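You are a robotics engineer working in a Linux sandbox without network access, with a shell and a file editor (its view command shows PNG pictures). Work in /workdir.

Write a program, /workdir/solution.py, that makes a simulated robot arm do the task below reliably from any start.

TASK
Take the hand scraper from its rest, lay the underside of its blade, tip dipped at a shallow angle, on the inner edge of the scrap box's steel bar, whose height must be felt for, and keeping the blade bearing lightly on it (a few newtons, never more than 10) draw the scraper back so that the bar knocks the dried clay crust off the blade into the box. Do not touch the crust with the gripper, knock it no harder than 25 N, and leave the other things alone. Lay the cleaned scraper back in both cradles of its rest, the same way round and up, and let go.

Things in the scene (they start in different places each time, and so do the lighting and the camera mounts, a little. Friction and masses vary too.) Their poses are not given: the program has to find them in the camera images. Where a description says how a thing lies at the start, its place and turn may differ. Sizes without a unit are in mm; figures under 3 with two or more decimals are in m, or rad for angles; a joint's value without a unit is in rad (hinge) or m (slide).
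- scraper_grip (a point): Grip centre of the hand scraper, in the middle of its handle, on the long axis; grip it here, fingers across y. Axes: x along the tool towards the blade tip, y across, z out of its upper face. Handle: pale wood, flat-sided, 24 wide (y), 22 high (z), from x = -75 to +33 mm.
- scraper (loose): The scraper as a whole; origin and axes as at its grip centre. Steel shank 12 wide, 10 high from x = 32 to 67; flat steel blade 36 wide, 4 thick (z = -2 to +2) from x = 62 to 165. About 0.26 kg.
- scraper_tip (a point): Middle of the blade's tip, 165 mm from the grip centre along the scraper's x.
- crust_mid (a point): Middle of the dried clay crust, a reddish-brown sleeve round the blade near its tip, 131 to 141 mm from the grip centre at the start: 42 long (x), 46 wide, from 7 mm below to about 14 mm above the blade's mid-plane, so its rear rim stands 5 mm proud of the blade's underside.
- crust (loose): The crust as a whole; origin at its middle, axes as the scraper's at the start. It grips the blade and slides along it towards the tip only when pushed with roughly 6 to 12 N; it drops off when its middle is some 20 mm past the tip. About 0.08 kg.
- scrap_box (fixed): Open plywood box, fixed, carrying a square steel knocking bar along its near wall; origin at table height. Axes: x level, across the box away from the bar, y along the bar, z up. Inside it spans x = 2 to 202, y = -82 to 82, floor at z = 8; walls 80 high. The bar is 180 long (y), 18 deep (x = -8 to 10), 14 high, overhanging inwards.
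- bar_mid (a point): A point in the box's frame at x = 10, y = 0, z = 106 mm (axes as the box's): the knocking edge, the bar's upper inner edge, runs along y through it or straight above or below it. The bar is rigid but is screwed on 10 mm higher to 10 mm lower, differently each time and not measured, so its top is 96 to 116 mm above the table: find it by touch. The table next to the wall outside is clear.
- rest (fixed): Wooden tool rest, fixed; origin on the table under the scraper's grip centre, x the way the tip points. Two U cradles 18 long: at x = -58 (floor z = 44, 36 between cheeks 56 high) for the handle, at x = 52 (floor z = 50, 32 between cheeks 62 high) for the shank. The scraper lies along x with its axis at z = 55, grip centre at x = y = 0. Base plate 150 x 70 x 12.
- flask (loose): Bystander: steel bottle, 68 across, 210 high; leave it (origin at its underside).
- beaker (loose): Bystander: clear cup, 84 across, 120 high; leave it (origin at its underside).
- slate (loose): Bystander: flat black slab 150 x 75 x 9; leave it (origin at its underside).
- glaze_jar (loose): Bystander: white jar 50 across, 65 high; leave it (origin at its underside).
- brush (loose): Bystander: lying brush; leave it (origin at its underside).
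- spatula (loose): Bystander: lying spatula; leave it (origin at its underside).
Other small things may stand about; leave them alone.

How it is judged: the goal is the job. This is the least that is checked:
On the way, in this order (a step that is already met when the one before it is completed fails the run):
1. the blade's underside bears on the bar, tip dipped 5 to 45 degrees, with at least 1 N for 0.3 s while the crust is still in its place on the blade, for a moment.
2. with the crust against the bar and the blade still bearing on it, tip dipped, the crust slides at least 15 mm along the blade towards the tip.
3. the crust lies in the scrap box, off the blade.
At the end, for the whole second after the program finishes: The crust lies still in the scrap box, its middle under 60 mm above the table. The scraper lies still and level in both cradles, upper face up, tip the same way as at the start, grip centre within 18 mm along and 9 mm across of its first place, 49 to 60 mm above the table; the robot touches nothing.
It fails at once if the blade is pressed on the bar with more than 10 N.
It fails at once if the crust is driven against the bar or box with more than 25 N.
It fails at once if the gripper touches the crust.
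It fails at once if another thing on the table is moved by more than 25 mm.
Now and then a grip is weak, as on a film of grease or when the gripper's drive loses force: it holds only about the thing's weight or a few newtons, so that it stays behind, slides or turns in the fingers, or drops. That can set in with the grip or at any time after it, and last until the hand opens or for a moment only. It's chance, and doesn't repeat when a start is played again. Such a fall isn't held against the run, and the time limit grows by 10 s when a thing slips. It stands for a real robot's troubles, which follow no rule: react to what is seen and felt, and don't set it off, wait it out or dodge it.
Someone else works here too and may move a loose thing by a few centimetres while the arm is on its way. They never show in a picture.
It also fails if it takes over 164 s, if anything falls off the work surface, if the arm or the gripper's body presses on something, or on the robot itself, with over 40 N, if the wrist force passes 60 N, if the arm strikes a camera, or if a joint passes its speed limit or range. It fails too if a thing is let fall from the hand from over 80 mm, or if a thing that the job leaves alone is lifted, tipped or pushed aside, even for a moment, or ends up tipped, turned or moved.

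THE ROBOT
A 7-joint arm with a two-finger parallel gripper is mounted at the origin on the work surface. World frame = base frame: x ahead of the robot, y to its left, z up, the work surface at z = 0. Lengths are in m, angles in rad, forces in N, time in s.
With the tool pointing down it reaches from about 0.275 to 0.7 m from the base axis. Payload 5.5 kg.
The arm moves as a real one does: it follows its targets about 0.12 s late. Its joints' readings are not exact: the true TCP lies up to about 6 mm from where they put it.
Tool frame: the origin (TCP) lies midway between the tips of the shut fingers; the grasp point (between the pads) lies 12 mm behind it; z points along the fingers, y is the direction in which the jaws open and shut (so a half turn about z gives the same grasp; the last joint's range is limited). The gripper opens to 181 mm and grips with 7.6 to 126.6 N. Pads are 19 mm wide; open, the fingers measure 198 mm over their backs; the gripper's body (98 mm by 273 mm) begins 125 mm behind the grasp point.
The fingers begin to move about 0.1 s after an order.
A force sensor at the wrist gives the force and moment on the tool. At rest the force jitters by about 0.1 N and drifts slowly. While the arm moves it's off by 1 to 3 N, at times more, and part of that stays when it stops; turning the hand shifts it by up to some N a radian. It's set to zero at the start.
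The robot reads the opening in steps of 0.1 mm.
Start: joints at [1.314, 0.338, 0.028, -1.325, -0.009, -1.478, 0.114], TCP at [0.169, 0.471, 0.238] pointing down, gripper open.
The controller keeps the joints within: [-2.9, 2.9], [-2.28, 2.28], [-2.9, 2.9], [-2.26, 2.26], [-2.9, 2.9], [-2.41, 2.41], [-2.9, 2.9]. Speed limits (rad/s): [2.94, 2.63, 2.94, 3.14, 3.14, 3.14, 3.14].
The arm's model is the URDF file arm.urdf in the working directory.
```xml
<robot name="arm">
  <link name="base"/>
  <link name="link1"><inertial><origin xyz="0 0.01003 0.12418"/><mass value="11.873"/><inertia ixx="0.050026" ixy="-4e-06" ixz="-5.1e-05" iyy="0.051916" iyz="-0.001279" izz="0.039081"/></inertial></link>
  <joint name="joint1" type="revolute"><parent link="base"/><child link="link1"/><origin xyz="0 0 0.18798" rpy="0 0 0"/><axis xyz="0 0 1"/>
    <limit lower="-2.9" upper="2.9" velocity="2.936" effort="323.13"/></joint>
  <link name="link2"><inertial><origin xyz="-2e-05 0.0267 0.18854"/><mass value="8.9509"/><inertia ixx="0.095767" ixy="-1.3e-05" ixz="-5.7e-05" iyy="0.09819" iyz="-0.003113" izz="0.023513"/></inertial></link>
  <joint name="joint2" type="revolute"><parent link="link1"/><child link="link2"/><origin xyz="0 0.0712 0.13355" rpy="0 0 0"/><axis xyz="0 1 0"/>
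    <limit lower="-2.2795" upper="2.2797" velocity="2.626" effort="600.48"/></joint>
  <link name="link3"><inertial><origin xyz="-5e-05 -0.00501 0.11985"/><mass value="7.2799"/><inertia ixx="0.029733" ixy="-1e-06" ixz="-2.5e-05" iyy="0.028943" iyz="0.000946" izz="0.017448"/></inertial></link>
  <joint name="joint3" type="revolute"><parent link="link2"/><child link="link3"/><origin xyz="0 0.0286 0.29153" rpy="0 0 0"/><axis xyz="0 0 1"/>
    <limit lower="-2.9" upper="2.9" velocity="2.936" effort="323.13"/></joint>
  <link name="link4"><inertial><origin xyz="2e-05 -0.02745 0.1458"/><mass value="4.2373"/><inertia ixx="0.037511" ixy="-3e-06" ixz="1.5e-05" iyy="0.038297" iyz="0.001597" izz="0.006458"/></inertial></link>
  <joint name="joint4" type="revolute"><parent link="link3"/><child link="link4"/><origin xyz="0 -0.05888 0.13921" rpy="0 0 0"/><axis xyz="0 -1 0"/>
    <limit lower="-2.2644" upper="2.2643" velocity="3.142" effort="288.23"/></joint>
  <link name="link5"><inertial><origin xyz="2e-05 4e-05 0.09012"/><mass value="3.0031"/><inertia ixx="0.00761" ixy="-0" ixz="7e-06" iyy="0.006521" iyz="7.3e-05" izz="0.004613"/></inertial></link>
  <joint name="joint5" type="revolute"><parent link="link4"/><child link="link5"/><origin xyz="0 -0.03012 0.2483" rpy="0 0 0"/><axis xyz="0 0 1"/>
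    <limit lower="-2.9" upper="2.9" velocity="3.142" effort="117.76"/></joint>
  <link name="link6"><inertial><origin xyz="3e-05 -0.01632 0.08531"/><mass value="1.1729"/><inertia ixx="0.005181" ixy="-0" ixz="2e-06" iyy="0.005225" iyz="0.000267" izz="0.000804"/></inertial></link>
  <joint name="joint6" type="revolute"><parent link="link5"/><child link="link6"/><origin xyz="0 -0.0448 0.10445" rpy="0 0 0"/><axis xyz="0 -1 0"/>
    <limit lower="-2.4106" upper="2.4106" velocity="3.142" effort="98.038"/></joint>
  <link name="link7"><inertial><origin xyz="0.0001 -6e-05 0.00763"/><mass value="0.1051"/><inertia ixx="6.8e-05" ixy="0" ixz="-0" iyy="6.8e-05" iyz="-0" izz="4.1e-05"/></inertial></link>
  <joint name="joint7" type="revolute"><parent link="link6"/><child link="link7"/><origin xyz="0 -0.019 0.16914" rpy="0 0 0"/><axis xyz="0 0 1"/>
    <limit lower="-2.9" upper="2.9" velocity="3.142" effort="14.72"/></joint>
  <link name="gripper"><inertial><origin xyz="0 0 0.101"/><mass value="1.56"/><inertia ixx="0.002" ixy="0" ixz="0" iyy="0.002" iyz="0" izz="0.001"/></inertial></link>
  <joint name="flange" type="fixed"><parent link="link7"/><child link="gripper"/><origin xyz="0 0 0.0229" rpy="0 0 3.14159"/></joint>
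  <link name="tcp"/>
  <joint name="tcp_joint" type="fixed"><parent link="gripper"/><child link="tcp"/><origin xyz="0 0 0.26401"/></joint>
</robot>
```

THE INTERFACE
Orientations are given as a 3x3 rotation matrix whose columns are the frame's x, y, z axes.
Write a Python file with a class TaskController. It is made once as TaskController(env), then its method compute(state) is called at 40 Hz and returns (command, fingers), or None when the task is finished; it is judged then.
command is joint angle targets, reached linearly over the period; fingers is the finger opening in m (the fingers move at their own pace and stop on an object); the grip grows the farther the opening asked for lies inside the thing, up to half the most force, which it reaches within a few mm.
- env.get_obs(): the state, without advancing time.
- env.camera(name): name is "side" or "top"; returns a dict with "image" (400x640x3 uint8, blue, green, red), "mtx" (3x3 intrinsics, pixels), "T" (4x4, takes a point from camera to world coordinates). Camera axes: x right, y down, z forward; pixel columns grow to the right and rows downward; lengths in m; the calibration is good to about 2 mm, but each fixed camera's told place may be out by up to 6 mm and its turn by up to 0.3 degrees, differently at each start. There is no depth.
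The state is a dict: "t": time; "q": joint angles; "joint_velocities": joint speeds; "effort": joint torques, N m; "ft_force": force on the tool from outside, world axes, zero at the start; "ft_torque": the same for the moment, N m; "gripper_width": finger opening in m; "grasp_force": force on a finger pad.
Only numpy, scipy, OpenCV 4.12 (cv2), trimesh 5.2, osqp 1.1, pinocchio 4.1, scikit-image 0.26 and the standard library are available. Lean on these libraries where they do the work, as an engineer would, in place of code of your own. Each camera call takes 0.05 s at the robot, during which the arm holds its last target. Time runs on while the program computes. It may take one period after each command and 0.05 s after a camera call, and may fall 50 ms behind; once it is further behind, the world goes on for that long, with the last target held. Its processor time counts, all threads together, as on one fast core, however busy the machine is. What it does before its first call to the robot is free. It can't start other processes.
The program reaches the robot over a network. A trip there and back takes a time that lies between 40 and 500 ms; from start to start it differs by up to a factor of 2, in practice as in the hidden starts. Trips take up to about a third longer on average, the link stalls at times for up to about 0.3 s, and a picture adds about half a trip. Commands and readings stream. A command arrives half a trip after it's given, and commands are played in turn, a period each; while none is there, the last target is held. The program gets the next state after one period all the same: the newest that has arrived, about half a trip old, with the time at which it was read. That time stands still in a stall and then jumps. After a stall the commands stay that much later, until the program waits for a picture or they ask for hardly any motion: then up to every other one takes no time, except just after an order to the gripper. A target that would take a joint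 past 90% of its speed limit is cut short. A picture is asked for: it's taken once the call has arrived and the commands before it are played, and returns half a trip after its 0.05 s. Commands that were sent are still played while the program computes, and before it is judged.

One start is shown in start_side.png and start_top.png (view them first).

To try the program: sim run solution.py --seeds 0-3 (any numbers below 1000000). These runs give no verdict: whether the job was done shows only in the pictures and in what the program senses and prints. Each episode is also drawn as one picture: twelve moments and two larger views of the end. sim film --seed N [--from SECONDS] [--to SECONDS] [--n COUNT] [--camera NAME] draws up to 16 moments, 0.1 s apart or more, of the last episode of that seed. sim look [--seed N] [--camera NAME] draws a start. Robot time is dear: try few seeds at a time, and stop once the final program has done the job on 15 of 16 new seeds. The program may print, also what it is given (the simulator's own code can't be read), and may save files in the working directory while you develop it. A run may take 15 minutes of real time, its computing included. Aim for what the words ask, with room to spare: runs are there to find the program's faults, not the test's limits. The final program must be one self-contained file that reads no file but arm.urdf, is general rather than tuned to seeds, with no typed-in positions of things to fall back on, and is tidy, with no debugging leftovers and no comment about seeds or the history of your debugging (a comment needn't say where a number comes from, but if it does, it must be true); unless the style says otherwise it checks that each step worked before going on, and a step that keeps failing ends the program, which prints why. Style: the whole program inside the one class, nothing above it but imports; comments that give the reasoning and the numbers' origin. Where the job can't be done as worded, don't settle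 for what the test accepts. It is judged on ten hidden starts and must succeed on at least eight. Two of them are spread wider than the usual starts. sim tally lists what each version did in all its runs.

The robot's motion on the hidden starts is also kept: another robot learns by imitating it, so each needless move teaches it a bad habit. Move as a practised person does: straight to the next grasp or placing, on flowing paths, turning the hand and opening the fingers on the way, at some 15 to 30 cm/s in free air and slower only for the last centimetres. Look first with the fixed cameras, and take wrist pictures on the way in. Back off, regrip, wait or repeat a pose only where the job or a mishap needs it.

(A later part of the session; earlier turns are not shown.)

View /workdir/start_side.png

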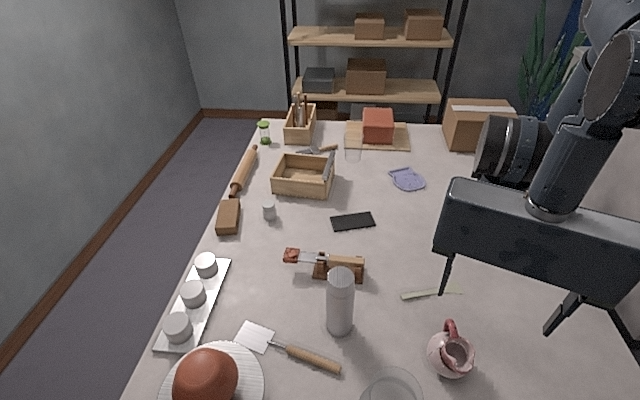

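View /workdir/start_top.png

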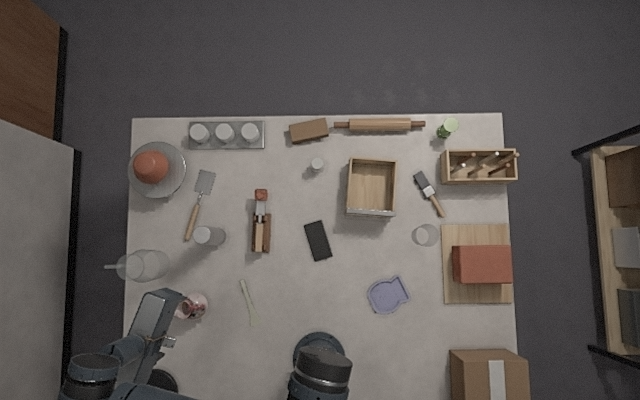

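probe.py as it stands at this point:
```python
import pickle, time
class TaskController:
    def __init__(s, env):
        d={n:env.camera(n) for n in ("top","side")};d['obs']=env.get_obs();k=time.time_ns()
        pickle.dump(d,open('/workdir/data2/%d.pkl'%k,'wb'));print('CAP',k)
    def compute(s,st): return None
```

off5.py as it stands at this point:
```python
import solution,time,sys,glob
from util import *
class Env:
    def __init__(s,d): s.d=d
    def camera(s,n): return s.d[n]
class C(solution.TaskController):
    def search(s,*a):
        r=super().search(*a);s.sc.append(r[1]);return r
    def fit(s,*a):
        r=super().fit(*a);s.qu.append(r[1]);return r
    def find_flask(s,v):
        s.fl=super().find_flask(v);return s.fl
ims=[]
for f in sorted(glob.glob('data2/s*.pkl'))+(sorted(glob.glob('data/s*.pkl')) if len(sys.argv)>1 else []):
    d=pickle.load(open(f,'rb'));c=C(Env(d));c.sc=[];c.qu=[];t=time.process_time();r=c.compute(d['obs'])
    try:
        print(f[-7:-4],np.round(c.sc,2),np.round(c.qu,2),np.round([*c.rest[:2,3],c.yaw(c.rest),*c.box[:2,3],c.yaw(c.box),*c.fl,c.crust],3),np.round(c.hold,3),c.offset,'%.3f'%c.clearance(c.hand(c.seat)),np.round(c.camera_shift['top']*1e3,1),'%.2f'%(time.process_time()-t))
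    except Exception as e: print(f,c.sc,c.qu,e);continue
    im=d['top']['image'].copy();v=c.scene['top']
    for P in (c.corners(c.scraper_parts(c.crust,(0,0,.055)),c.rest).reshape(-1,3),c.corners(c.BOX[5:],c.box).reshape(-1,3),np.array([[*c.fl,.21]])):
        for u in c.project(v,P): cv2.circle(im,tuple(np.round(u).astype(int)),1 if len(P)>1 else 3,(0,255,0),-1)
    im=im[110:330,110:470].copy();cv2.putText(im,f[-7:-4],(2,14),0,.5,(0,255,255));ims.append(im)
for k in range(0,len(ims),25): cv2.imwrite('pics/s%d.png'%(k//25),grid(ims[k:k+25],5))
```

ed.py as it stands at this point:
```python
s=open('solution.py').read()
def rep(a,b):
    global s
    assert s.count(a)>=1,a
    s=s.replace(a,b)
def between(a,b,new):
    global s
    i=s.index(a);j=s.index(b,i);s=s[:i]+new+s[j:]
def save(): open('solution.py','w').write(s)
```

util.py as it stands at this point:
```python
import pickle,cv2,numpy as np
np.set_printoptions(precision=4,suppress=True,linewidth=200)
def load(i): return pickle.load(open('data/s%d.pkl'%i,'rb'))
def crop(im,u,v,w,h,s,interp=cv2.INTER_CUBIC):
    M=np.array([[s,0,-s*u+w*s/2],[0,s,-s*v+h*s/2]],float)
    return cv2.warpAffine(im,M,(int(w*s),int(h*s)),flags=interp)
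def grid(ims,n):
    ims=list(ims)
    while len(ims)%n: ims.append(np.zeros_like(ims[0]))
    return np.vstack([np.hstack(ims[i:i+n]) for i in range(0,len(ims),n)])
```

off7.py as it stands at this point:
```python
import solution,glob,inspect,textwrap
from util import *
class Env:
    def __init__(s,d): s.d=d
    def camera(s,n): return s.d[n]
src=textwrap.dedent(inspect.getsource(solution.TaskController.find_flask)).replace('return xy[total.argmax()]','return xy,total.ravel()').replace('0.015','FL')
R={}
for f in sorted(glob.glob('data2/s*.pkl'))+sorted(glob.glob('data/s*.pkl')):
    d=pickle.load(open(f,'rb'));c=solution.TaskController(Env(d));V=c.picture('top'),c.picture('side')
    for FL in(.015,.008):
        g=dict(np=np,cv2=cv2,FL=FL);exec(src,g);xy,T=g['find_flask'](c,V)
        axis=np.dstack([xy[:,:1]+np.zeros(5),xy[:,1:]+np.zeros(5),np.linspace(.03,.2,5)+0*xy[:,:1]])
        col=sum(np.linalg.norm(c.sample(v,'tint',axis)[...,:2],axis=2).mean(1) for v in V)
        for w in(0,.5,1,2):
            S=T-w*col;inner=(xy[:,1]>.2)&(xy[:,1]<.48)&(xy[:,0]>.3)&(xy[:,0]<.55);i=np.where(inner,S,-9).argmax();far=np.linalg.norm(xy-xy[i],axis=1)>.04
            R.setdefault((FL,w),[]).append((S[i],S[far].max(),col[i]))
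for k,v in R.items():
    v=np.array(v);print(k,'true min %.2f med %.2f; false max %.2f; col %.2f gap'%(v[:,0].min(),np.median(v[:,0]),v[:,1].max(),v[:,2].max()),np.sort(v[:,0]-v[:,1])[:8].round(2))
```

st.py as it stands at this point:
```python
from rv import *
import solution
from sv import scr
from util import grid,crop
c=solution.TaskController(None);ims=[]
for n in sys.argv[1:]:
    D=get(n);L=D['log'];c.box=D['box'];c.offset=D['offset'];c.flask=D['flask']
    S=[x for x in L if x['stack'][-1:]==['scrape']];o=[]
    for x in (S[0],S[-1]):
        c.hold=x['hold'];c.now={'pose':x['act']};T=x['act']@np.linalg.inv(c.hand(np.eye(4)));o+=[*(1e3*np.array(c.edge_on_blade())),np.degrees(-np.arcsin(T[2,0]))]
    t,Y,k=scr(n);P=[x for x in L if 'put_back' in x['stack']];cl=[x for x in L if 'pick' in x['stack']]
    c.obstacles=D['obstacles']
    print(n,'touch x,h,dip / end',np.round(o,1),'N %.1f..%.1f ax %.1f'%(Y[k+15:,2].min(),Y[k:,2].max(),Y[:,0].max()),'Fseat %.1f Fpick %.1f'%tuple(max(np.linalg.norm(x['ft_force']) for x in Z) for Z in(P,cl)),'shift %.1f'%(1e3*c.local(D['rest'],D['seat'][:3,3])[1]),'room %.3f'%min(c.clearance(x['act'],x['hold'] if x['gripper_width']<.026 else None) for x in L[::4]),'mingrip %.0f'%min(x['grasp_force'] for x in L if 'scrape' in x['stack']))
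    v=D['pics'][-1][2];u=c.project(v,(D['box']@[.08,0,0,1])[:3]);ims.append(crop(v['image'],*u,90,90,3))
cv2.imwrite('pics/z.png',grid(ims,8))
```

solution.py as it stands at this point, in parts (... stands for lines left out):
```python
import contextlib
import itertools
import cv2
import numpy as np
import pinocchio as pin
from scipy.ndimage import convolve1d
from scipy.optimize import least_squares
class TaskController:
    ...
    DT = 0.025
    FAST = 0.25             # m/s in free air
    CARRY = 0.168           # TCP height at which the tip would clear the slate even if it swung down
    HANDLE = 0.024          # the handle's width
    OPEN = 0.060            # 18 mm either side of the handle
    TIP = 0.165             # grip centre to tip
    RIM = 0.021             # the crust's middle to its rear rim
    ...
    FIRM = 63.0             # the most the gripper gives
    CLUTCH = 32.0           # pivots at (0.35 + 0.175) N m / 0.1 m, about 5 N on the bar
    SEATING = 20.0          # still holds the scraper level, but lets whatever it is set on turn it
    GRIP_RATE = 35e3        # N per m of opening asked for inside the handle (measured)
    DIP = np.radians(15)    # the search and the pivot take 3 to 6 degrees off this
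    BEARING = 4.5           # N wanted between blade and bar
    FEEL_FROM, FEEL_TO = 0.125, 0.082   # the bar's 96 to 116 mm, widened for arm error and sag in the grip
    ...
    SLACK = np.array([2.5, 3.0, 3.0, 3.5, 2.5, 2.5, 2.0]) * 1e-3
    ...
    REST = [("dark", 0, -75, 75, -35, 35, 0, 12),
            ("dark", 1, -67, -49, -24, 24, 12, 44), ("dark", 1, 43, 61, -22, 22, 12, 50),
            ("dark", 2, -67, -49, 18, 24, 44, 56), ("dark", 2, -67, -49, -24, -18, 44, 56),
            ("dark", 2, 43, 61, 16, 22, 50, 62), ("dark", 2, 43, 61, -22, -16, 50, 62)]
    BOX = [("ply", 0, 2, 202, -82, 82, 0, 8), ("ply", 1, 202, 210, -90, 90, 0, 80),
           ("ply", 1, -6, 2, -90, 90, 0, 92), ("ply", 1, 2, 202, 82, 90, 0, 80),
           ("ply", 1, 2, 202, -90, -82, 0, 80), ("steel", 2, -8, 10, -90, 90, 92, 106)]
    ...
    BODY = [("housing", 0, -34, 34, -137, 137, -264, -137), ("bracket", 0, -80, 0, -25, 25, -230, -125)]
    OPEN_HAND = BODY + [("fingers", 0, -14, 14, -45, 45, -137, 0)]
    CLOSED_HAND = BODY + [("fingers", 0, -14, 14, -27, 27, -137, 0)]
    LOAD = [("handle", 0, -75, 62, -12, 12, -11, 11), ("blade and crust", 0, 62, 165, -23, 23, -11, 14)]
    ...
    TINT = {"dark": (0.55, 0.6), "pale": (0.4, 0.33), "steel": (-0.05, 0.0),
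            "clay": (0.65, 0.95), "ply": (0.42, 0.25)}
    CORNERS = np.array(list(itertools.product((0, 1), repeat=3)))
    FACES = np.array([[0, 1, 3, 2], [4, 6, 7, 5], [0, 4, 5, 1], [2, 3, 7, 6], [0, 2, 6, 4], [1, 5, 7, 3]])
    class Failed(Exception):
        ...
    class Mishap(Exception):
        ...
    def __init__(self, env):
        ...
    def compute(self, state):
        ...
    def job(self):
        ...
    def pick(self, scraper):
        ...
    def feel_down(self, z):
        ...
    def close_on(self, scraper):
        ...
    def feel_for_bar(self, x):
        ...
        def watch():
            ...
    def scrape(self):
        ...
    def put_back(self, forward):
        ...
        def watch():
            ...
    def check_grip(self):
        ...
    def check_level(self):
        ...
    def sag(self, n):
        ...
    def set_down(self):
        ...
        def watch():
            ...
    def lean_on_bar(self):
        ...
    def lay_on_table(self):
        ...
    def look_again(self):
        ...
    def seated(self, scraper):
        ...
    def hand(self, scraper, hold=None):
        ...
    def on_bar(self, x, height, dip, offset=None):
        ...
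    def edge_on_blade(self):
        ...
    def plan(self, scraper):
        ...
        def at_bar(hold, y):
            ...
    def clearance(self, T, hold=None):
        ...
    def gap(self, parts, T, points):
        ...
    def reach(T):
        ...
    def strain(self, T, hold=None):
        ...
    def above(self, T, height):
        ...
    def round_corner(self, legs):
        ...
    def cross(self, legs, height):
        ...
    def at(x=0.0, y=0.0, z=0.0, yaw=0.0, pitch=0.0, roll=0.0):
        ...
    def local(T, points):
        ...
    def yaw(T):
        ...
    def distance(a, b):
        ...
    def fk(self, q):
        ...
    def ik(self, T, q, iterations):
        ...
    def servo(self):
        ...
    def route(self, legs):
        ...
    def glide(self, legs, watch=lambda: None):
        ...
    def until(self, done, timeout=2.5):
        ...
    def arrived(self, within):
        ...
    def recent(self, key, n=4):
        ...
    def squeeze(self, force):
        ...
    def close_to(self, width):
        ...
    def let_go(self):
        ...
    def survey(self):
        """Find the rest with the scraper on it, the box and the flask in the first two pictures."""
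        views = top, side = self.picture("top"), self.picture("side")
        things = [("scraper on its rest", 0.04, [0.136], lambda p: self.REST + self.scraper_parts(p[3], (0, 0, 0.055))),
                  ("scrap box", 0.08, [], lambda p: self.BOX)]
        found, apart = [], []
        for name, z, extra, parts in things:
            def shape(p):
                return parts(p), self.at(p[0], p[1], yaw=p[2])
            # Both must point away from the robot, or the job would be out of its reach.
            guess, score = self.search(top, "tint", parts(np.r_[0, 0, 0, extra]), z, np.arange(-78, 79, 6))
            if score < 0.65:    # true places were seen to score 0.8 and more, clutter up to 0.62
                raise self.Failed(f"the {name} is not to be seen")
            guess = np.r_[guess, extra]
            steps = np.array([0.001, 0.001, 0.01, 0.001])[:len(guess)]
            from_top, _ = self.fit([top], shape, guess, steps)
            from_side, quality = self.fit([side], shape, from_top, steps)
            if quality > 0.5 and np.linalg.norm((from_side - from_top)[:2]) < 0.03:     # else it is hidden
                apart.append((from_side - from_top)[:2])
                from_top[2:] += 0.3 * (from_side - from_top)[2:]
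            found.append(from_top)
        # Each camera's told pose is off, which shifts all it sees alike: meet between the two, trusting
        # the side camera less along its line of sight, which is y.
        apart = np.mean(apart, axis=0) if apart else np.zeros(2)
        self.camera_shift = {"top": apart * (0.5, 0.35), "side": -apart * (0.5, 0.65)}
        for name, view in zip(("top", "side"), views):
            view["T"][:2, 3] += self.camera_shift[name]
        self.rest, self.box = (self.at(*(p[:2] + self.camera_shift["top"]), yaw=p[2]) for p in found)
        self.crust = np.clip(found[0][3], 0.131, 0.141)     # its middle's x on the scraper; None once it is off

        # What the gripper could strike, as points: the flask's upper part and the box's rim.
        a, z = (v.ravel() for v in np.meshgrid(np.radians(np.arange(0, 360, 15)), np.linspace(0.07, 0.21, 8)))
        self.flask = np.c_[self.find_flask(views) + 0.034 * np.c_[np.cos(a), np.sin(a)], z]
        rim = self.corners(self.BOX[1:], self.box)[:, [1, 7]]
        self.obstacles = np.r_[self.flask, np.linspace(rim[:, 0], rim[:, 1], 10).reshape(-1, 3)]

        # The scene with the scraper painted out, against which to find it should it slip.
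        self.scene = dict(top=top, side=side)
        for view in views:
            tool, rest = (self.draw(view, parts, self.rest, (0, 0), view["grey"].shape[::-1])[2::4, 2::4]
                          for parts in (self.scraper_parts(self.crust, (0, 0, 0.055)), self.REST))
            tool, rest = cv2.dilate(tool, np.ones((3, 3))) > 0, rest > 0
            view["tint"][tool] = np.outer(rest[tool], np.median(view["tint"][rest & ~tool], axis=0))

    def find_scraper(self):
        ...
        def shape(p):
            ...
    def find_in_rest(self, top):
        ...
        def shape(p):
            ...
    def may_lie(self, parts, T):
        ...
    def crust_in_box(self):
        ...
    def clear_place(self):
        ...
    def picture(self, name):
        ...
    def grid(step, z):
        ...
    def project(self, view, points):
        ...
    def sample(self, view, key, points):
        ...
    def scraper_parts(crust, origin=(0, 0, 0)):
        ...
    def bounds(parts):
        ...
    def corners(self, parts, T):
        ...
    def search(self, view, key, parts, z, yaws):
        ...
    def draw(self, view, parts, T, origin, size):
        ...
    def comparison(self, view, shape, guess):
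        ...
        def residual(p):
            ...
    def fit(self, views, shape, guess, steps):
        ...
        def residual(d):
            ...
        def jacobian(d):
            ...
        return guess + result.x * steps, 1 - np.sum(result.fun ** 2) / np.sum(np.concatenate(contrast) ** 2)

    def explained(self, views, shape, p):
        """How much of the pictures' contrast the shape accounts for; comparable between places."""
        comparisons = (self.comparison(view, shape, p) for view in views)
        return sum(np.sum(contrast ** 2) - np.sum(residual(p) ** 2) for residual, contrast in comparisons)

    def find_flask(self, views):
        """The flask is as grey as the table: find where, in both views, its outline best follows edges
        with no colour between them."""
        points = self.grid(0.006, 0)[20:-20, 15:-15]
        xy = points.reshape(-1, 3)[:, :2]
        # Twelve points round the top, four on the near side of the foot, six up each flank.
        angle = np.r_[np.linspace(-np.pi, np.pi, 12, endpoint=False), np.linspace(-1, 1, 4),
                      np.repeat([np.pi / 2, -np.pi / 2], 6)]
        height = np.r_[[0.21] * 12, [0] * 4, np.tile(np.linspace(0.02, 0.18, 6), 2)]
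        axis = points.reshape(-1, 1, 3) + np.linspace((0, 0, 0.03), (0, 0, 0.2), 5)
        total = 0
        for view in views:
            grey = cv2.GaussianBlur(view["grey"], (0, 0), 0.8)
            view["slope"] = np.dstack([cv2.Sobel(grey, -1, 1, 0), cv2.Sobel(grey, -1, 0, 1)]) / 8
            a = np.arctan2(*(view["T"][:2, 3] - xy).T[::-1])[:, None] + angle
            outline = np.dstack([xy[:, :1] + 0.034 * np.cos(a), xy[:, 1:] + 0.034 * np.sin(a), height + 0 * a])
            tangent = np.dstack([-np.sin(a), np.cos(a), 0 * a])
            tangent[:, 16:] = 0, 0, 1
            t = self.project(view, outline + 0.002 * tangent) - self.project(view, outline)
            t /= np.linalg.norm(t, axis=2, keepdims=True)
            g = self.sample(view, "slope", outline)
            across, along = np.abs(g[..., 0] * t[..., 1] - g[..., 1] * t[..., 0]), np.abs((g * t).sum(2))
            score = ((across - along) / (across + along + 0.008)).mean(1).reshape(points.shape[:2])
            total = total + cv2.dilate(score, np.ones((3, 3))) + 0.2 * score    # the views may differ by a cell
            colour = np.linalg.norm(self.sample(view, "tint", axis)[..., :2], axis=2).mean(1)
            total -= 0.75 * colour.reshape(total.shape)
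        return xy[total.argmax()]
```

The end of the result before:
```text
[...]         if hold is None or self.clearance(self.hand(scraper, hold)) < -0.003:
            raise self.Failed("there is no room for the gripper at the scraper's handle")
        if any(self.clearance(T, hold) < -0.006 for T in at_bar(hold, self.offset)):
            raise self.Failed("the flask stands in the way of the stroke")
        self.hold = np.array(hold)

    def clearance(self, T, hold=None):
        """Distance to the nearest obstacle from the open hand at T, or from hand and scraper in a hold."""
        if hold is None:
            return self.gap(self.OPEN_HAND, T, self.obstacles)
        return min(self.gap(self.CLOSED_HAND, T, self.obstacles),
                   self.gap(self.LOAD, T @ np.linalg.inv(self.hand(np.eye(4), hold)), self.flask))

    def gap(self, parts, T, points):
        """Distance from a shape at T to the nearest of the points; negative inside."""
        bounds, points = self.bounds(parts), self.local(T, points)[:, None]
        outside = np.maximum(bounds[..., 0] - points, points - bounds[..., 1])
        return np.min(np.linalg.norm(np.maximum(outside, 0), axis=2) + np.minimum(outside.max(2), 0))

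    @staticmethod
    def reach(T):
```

```bash
cd /workdir && echo "# square stroke" >> dev.py; sim run dev.py --seeds 307,310 | tee out.txt | grep -v drawn; N=$(grep -o 'LOG [0-9]*' out.txt | cut -c5-); python st.py $N; sim tally | tail -2
mkdir -p data3; mv data2/* data3/; sim run probe.py --seeds 400-449 > o1.txt; python - <<'EOF'
import re,os
t=open('/workdir/o1.txt').read()
for a,b in re.findall(r'seed (\d+): .*?CAP (\d+)',t,re.S): os.rename(f'/workdir/data2/{b}.pkl',f'/workdir/data2/s{a}.pkl')
EOF
python off5.py | cut -c1-160; rm lay.pkl; python off8.py | egrep 'X|bad'
```

View /workdir/pics/s0.png

View /workdir/pics/s1.png

```text
seed 307: ran (40.88 s, 1.74 s of it while the program computed)
  peaks (forces smoothed over 0.04 s; joint_speed as a share of its limit): {'wrist_N': 11.18, 'joint_speed': 0.24}
  printed:
    hold [ 0.017 -0.052  0.021] offset 0.055 clear 0.243 | Crust off. The blade bore with 1.6 to 5.9 N at a dip of 9 degrees, and the crust resisted with up to 8.4 N.
    felt True | Done.
    LOG 22741962045
seed 310: ran (36.89 s, 1.02 s of it while the program computed)
  peaks (forces smoothed over 0.04 s; joint_speed as a share of its limit): {'wrist_N': 10.66, 'joint_speed': 0.25}
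  printed:
    hold [-0.024 -0.262  0.021] offset -0.045 clear 0.223 | Crust off. The blade bore with 1.5 to 5.6 N at a dip of 10 degrees, and the crust resisted with up to 7.8 N.
    felt True | Done.
    LOG 22742164942
2 run
22741962045 touch x,h,dip / end [100.   97.5  10.2 168.5  94.7   8.4] N 2.8..6.0 ax 11.2 Fseat 5.5 Fpick 5.4 shift -4.3 room 0.003 mingrip 37
22742164942 touch x,h,dip / end [ 98.  101.1  11.2 166.1  98.5   9.5] N 2.9..5.9 ax 10.3 Fseat 5.4 Fpick 5.2 shift 0.0 room 0.019 mingrip 33
version 14, dev.py: 2 runs, on seeds 307,310; peak wrist force 11 N, highest fall 42 mm, largest shift of a thing to be left alone 0 mm
The program as it stands hasn't run.
400 [0.89 0.86] [0.9  0.73 0.78 0.75] [ 0.432  0.196 -0.064  0.433 -0.18  -0.053  0.422  0.392  0.132] [0.    0.157 0.021] 0 0.025 [-3.8 -2.4] 2.21
401 [0.86 0.89] [0.91 0.91 0.83 0.66] [ 0.479 -0.075  0.178  0.566  0.127  0.176  0.398  0.386  0.131] [0.    0.    0.021] 0 0.103 [-0.1  0.3] 1.89
402 [0.84 0.89] [0.92 0.71 0.8  0.78] [ 0.474  0.29   0.116  0.605 -0.206 -0.087  0.422  0.428  0.136] [0.017 0.157 0.021] 0.045 0.006 [ 1.8 -0.2] 2.14
403 [0.88 0.88] [0.92 0.68 0.81 0.74] [ 0.465  0.263  0.193  0.563 -0.195  0.199  0.446  0.422  0.134] [-0.024 -0.314  0.021] 0 0.013 [-0.4  1. ] 1.82
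404 [0.89 0.88] [0.89 0.92 0.82 0.85] [ 0.466 -0.169 -0.008  0.452  0.089  0.022  0.458  0.41   0.131] [0.    0.    0.021] 0 0.072 [-0.  -4.5] 1.75
405 [0.87 0.86] [0.86 0.92 0.81 0.63] [ 0.54   0.094  0.037  0.473 -0.294  0.182  0.428  0.374  0.133] [0.    0.    0.021] 0 0.128 [0.  4.6] 1.52
406 [0.86 0.84] [0.92 0.93 0.75 0.44] [ 0.46  -0.3    0.208  0.453  0.228 -0.002  0.494  0.398  0.138] [0.    0.    0.021] 0 0.305 [4.2 2.2] 1.51
407 [0.88 0.88] [0.89 0.92 0.78 0.66] [ 0.458 -0.24   0.179  0.567  0.131 -0.002  0.458  0.398  0.137] [0.    0.    0.021] 0 0.179 [-2.  1.] 1.79
408 [0.87 0.91] [0.93 0.92 0.86 0.76] [ 0.438 -0.3    0.091  0.503  0.127 -0.23   0.47   0.41   0.14 ] [0.    0.    0.021] 0 0.212 [1. 4.] 1.90
409 [0.89 0.88] [0.91 0.95 0.81 0.76] [ 0.402 -0.149  0.245  0.462  0.236  0.176  0.434  0.398  0.136] [ 0.    -0.052  0.021] 0 0.184 [3.9 0.6] 2.19
410 [0.88 0.84] [0.89 0.93 0.79 0.83] [ 0.468 -0.125 -0.031  0.496  0.228 -0.031  0.464  0.434  0.132] [0.    0.    0.021] 0 0.143 [ 0.2 -0.9] 1.99
411 [0.88 0.89] [0.92 0.82 0.79 0.83] [ 0.493  0.269  0.254  0.497 -0.079  0.11   0.422  0.404  0.131] [0.017 0.314 0.021] 0 0.023 [-1.2 -4. ] 2.04
412 [0.88 0.9 ] [0.92 0.95 0.86 0.78] [ 0.467 -0.195 -0.231  0.458  0.299 -0.192  0.404  0.44   0.133] [ 0.    -0.209  0.021] 0 0.267 [ 2.5 -2.8] 2.47
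413 [0.89 0.9 ] [0.89 0.91 0.83 0.64] [ 0.569 -0.142 -0.149  0.526  0.22  -0.217  0.446  0.404  0.134] [0.    0.    0.021] -0.025 0.152 [-7.4 -0.1] 2.62
414 [0.89 0.83] [0.9  0.94 0.79 0.77] [ 0.451 -0.056  0.054  0.538  0.303 -0.004  0.452  0.368  0.135] [ 0.    -0.209  0.021] -0.025 0.168 [-0.8  1. ] 2.49
415 [0.84 0.88] [0.91 0.93 0.79 0.81] [ 0.506 -0.143  0.208  0.538  0.285  0.027  0.452  0.374  0.137] [ 0.    -0.209  0.021] 0 0.219 [-0.4 -1.6] 2.12
416 [0.91 0.86] [0.9  0.92 0.77 0.73] [ 0.412 -0.137  0.145  0.508  0.143  0.044  0.416  0.404  0.133] [0.    0.    0.021] 0 0.113 [5.3 1.3] 1.99
417 [0.87 0.88] [0.91 0.94 0.85 0.83] [ 0.471 -0.265  0.159  0.551  0.233 -0.051  0.416  0.41   0.135] [0.    0.    0.021] 0 0.281 [ 3.3 -0.1] 2.10
418 [0.9 0.9] [0.92 0.94 0.82 0.76] [ 0.482  0.142  0.223  0.456 -0.182 -0.097  0.458  0.416  0.141] [0.    0.    0.021] 0 0.101 [-3.4 -2.2] 1.86
419 [0.86 0.86] [0.91 0.75 0.83 0.67] [ 0.497  0.185 -0.069  0.524 -0.208 -0.161  0.494  0.386  0.136] [0.    0.    0.021] 0 0.029 [0.2 1.3] 1.60
420 [0.92 0.87] [0.9  0.92 0.8  0.73] [ 0.494 -0.176  0.001  0.49   0.14  -0.049  0.416  0.362  0.133] [0.    0.    0.021] 0 0.111 [ 4.1 -1. ] 1.68
421 [0.91 0.88] [0.91 0.92 0.78 0.82] [ 0.453  0.106  0.217  0.566 -0.139  0.17   0.446  0.356  0.135] [0.    0.    0.021] 0 0.076 [ 1.5 -1.2] 1.57
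422 [0.85 0.89] [0.9  0.73 0.85 0.81] [ 0.466  0.167  0.141  0.45  -0.144 -0.12   0.44   0.356  0.136] [0.008 0.367 0.021] 0 0.024 [-1.7 -1.3] 1.74
423 [0.86 0.85] [0.9  0.91 0.78 0.71] [ 0.541 -0.167  0.225  0.523  0.288  0.013  0.452  0.344  0.139] [ 0.    -0.209  0.021] -0.045 0.239 [-1.8 -1.2] 2.17
424 [0.84 0.87] [0.89 0.62 0.83 0.82] [ 0.464  0.261 -0.056  0.476 -0.224  0.133  0.434  0.392  0.138] [0.008 0.419 0.021] 0 0.028 [ 2.2 -0.5] 1.97
425 [0.85 0.87] [0.91 0.94 0.84 0.86] [ 0.526  0.109  0.095  0.483 -0.261  0.108  0.416  0.392  0.139] [0.    0.    0.021] 0 0.129 [-3.7 -5. ] 2.14
426 [0.84 0.88] [0.92 0.91 0.82 0.65] [ 0.504 -0.281  0.151  0.497  0.117 -0.063  0.446  0.386  0.134] [0.    0.    0.021] 0 0.183 [4.  1.1] 2.28
427 [0.9  0.88] [0.91 0.94 0.81 0.81] [ 0.441 -0.195  0.165  0.541  0.134  0.079  0.44   0.398  0.141] [0.    0.    0.021] 0 0.147 [-0.8  2. ] 2.05
428 [0.87 0.88] [0.9  0.93 0.81 0.73] [ 0.519 -0.222 -0.187  0.487  0.17  -0.089  0.422  0.374  0.141] [0.    0.    0.021] 0 0.179 [6.9 3.7] 2.13
429 [0.85 0.91] [0.92 0.73 0.88 0.86] [ 0.464  0.227 -0.242  0.525 -0.161  0.194  0.41   0.392  0.135] [0.    0.052 0.021] 0 0.031 [-1.7 -0.4] 2.01
430 [0.87 0.88] [0.91 0.94 0.85 0.84] [ 0.511 -0.11   0.171  0.553  0.152  0.145  0.404  0.374  0.139] [0.    0.    0.021] 0 0.081 [ 1.  -0.7] 1.61
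431 [0.87 0.81] [0.91 0.67 0.7  0.5 ] [ 0.409  0.285 -0.161  0.62  -0.126  0.028  0.47   0.386  0.135] [-0.012 -0.367  0.021] 0 0.033 [0.6 4.1] 2.10
432 [0.81 0.87] [0.93 0.93 0.85 0.87] [ 0.481 -0.291  0.101  0.483  0.243  0.116  0.422  0.38   0.141] [ 0.    -0.105  0.021] -0.045 0.313 [ 5. -3.] 1.76
433 [0.86 0.9 ] [0.91 0.83 0.8  0.74] [ 0.503  0.276  0.02   0.592 -0.203  0.13   0.428  0.416  0.139] [0.    0.157 0.021] 0 0.024 [-1.8 -4. ] 2.23
434 [0.88 0.82] [0.92 0.63 0.79 0.78] [ 0.455  0.272 -0.041  0.472 -0.214 -0.006  0.464  0.428  0.131] [0.017 0.524 0.021] 0.025 0.014 [ 4.7 -3. ] 1.81
435 [0.88 0.85] [0.9  0.92 0.77 0.77] [ 0.545 -0.069  0.067  0.456  0.246  0.003  0.41   0.44   0.136] [0.    0.    0.021] 0 0.124 [-1.9 -4.6] 2.02
436 [0.85 0.91] [0.93 0.92 0.89 0.58] [ 0.546 -0.218  0.017  0.432  0.213  0.213  0.452  0.446  0.14 ] [0.    0.    0.021] 0 0.225 [-2.9 -2.4] 2.04
437 [0.87 0.9 ] [0.89 0.88 0.83 0.71] [ 0.439 -0.208 -0.068  0.518  0.133  0.211  0.422  0.392  0.134] [0.    0.    0.021] 0 0.141 [ 0. -2.] 1.64
438 [0.9  0.92] [0.91 0.92 0.85 0.62] [ 0.548 -0.175  0.122  0.493  0.137  0.175  0.476  0.386  0.135] [0.    0.    0.021] 0 0.110 [-3.  -0.3] 1.79
439 [0.87 0.92] [0.9  0.77 0.88 0.65] [ 0.466 -0.096  0.072  0.478  0.112  0.063  0.434  0.422  0.14 ] [0.    0.    0.021] 0 0.065 [-0.8 -1.3] 1.53
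440 [0.87 0.89] [0.88 0.71 0.8  0.6 ] [ 0.467  0.25   0.135  0.434 -0.308  0.16   0.47   0.422  0.132] [-0.024 -0.314  0.021] 0 0.030 [-0.2 -1.4] 1.47
441 [0.85 0.89] [0.91 0.93 0.87 0.69] [ 0.512 -0.241 -0.249  0.439  0.243  0.205  0.404  0.428  0.134] [0.    0.    0.021] 0 0.269 [ 2.7 -1.4] 1.70
442 [0.91 0.84] [0.91 0.94 0.73 0.82] [ 0.545 -0.153  0.244  0.561  0.294 -0.105  0.476  0.404  0.132] [ 0.    -0.209  0.021] 0 0.235 [-4.8 -0.5] 1.99
443 [0.87 0.9 ] [0.92 0.91 0.86 0.43] [ 0.502 -0.231  0.163  0.427  0.149  0.164  0.494  0.368  0.137] [0.    0.    0.021] 0 0.173 [-0.6  0.8] 1.81
444 [0.88 0.88] [0.87 0.88 0.82 0.65] [ 0.555  0.086 -0.052  0.417 -0.111  0.166  0.416  0.374  0.133] [0.    0.    0.021] 0 0.037 [-2.5 -4.4] 1.92
445 [0.89 0.84] [0.91 0.93 0.77 0.72] [ 0.47  -0.116  0.169  0.567  0.217 -0.011  0.434  0.404  0.139] [0.    0.    0.021] 0 0.144 [1.9 0.4] 2.04
446 [0.91 0.86] [0.9  0.95 0.76 0.79] [ 0.456 -0.081 -0.193  0.49   0.211 -0.206  0.44   0.434  0.137] [0.    0.    0.021] 0 0.093 [-1.4  2.1] 1.62
447 [0.85 0.88] [0.9  0.92 0.79 0.81] [ 0.55   0.12   0.258  0.549 -0.139  0.103  0.422  0.428  0.139] [0.    0.    0.021] 0 0.071 [2.7 4.5] 2.09
448 [0.88 0.88] [0.86 0.91 0.78 0.71] [ 0.51  -0.193  0.057  0.558  0.091 -0.042  0.458  0.368  0.135] [0.    0.    0.021] 0 0.086 [ 0.4 -0.9] 2.13
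449 [0.85 0.87] [0.92 0.92 0.84 0.66] [ 0.518  0.266 -0.189  0.517 -0.086 -0.227  0.398  0.434  0.136] [0.    0.    0.021] 0 0.081 [ 4.2 -2.4] 2.11
402 X room [0.004 0.006 0.009 0.056 0.013] z [0.24 0.17 0.17] err 0.000 [0.02 0.2 ] 0.045 fl rest [-0.04  0.14] box [-0.24  0.62] 0.20 0.02
403 X room [0.012 0.007 0.007 0.09  0.004] z [0.18 0.17 0.17] err 0.000 [-0.02 -0.27] 0 fl rest [0.01 0.16] box [0.01 0.63] 0.11 0.02
bad 2 [0.004 0.004 0.013 0.015 0.015 0.02  0.02  0.021 0.022 0.022 0.023 0.023]
```

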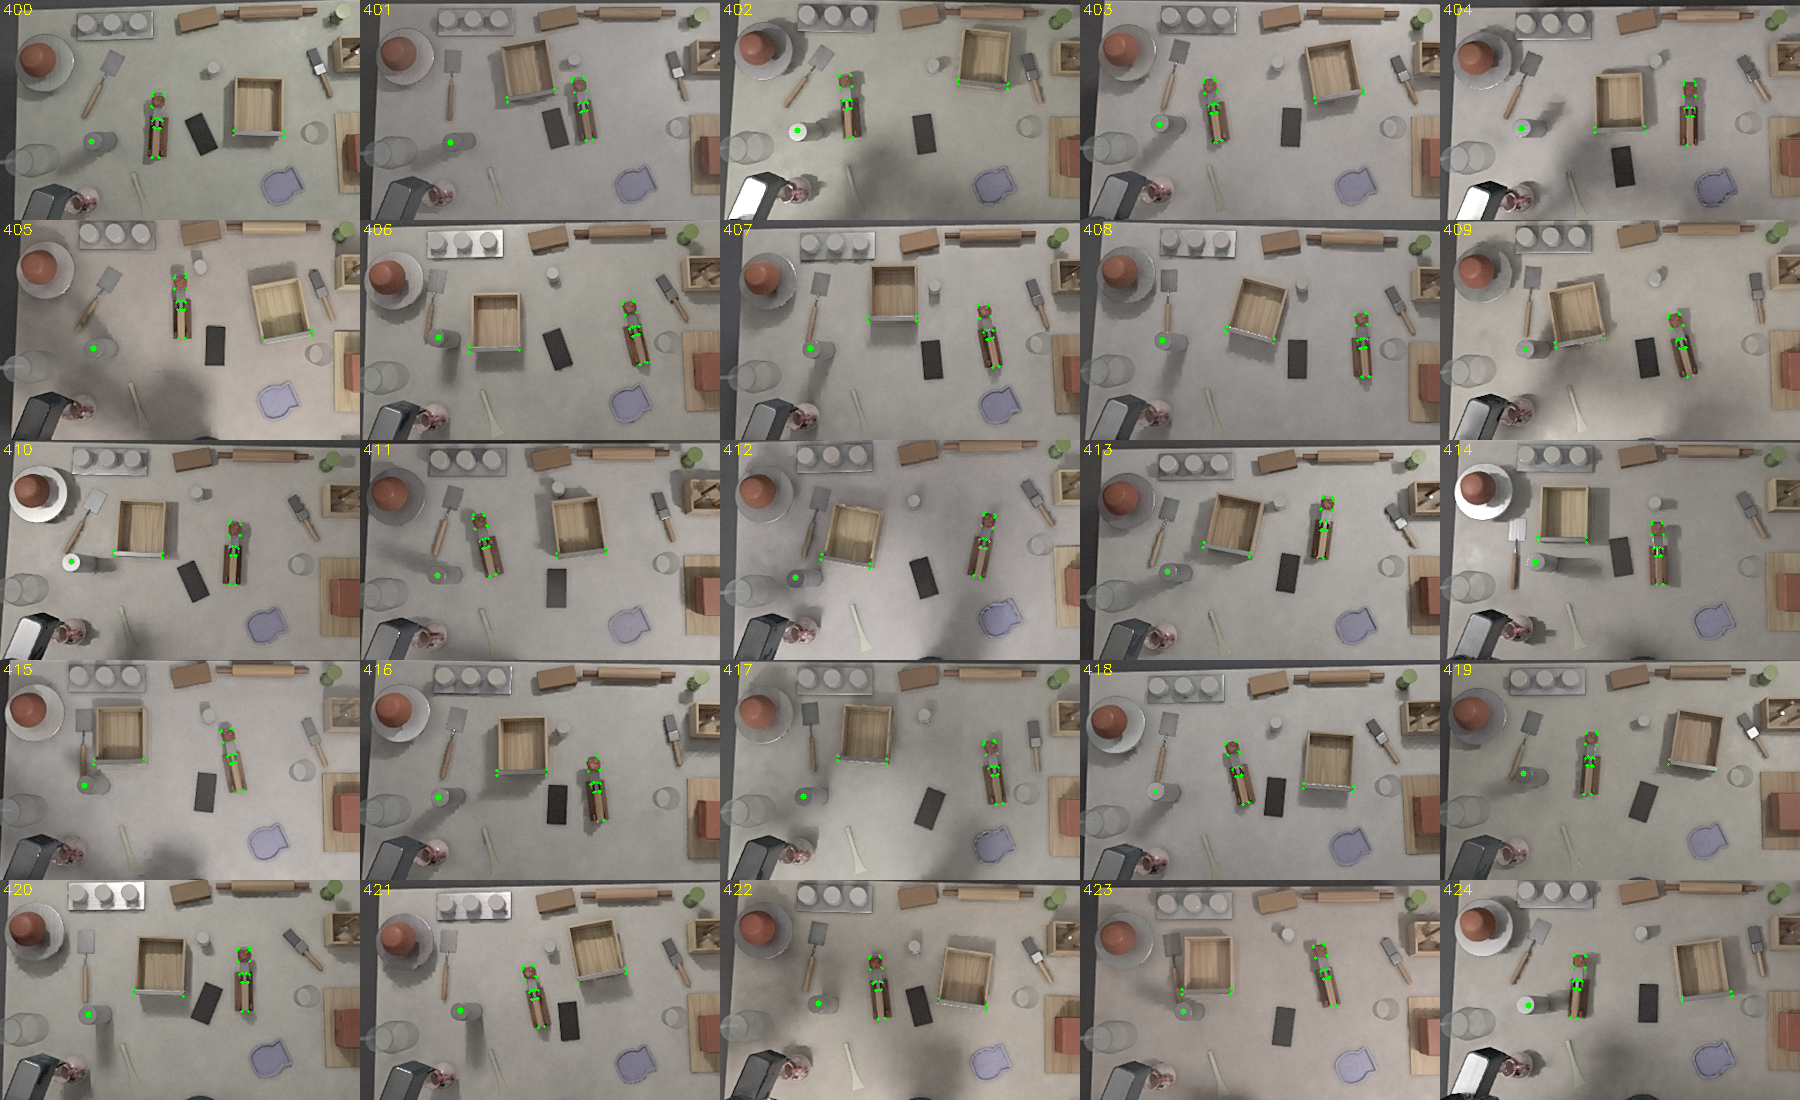

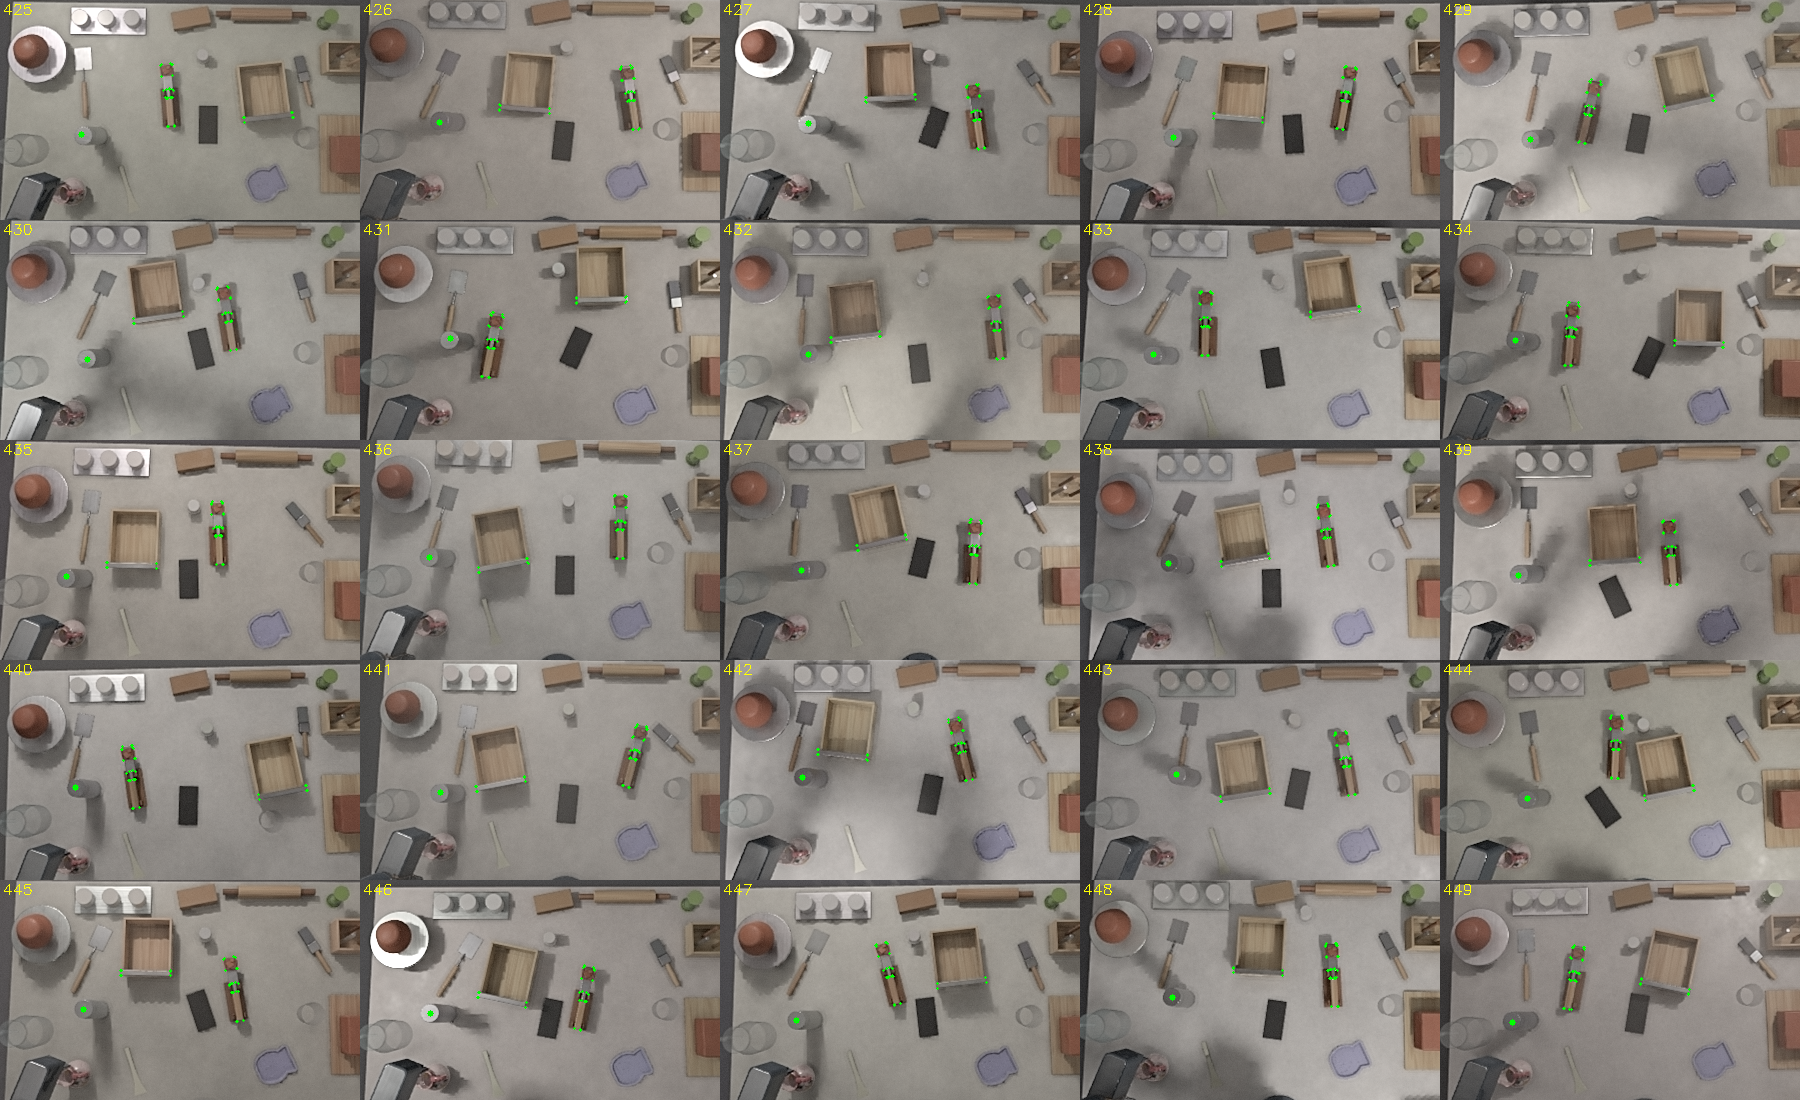

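```bash
cd /workdir && mv data3/* data2/; cp solution.py v7.py; cat > e12.py <<'EOF'
from ed import *
rep('''    def find_flask(self, views):
        """The flask is as grey as the table: find where, in both views, its outline best follows edges
        with no colour between them."""
''','''    def find_upright(self, views, radius, top, taken=None):
        """Place of a colourless upright cylinder, other than one at `taken`. Steel and glass look as grey as
        the table, so find where, in both views, the outline best follows edges with no colour between them."""
''')
rep("np.r_[[0.21] * 12, [0] * 4, np.tile(np.linspace(0.02, 0.18, 6), 2)]","top * np.r_[[1] * 12, [0] * 4, np.tile(np.linspace(0.1, 0.85, 6), 2)]")
rep("np.linspace((0, 0, 0.03), (0, 0, 0.2), 5)","np.linspace((0, 0, 0.15 * top), (0, 0, 0.95 * top), 5)")
rep("0.034 * np.cos(a), xy[:, 1:] + 0.034 * np.sin(a)","radius * np.cos(a), xy[:, 1:] + radius * np.sin(a)")
rep("self.find_flask(views)","self.find_upright(views, 0.034, 0.21)")
save()
EOF
python e12.py; cat > off9.py <<'EOF'
import solution,glob,inspect,textwrap,sys
from util import *
class Env:
    def __init__(s,d): s.d=d
    def camera(s,n): return s.d[n]
src=textwrap.dedent(inspect.getsource(solution.TaskController.find_upright)).replace('return xy[total.argmax()]','return xy,total.ravel()')
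g=dict(np=np,cv2=cv2);exec(src,g);ims=[];R=[]
for f in sorted(glob.glob('data2/s*.pkl')):
    d=pickle.load(open(f,'rb'));c=solution.TaskController(Env(d));V=c.picture('top'),c.picture('side')
    fl=c.find_upright(V,.034,.21);xy,S=g['find_upright'](c,V,.042,.12);S[np.linalg.norm(xy-fl,axis=1)<.07]=-9
    inner=(xy[:,1]<-.15)&(xy[:,1]>-.55)&(xy[:,0]>.25)&(xy[:,0]<.6);i=np.where(inner,S,-9).argmax();j=np.where(np.linalg.norm(xy-xy[i],axis=1)>.04,S,-9).argmax()
    R.append((S[i],S[j],*xy[i],*xy[j]))
    if len(ims)<48 or '440' in f:
      for v in V:
        a=np.linspace(0,6.28,10);P=np.c_[xy[i]+.042*np.c_[np.cos(a),np.sin(a)],.12+0*a];u=c.project(v,np.r_[xy[i],.06]);im=crop(v['image'],*u,60,60,3)
        for p in c.project(v,P): cv2.circle(im,tuple(((p-u)*3+90).astype(int)),1,(0,255,0),-1)
        cv2.putText(im,f[-7:-4],(2,14),0,.5,(0,255,255));ims.append(im)
R=np.array(R);print(R[np.argsort(R[:,0]-R[:,1])][::3].round(2));print((R[:,0]>R[:,1]).mean());cv2.imwrite('pics/z.png',grid(ims,10))
EOF
python off9.py
```

View /workdir/pics/z.png

```text
[[ 0.62  0.81  0.46 -0.29  0.34  0.43]
 [ 0.66  0.71  0.44 -0.39  0.24  0.1 ]
 [ 0.61  0.64  0.54 -0.55  0.43  0.16]
 [ 0.69  0.7   0.45 -0.42  0.47  0.36]
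 [ 0.65  0.64  0.48 -0.41  0.43  0.3 ]
 [ 0.7   0.69  0.55 -0.48  0.43 -0.38]
 [ 0.77  0.75  0.45 -0.38  0.51 -0.21]
 [ 0.6   0.57  0.53 -0.55  0.51  0.23]
 [ 0.77  0.74  0.48 -0.41  0.36 -0.08]
 [ 0.66  0.6   0.44 -0.4   0.52  0.38]
 [ 0.83  0.76  0.43 -0.4   0.43  0.27]
 [ 0.79  0.68  0.4  -0.41  0.52 -0.23]
 [ 0.87  0.76  0.43 -0.39  0.7   0.  ]
 [ 0.69  0.56  0.44 -0.41  0.4   0.41]
 [ 0.74  0.61  0.42 -0.4   0.46 -0.53]
 [ 1.01  0.86  0.49 -0.39  0.42  0.16]
 [ 0.92  0.77  0.45 -0.4   0.45  0.3 ]
 [ 0.93  0.77  0.47 -0.42  0.51  0.2 ]
 [ 0.85  0.69  0.43 -0.38  0.66 -0.01]
 [ 0.86  0.69  0.46 -0.38  0.54 -0.5 ]
 [ 0.81  0.64  0.47 -0.38  0.54  0.42]
 [ 0.81  0.61  0.44 -0.41  0.19  0.  ]
 [ 0.91  0.7   0.46 -0.39  0.41 -0.05]
 [ 0.96  0.72  0.46 -0.41  0.43  0.46]
 [ 0.92  0.67  0.46 -0.41  0.46 -0.56]
 [ 0.85  0.59  0.48 -0.38  0.66 -0.03]
 [ 0.91  0.63  0.46 -0.39  0.4   0.01]
 [ 0.87  0.58  0.43 -0.38  0.49  0.31]
 [ 0.93  0.62  0.43 -0.4   0.52  0.39]
 [ 0.92  0.58  0.48 -0.41  0.46 -0.51]
 [ 1.02  0.65  0.57 -0.55  0.4   0.49]
 [ 1.09  0.68  0.49 -0.39  0.46 -0.51]
 [ 1.11  0.69  0.47 -0.38  0.45  0.36]]
0.8979591836734694
```

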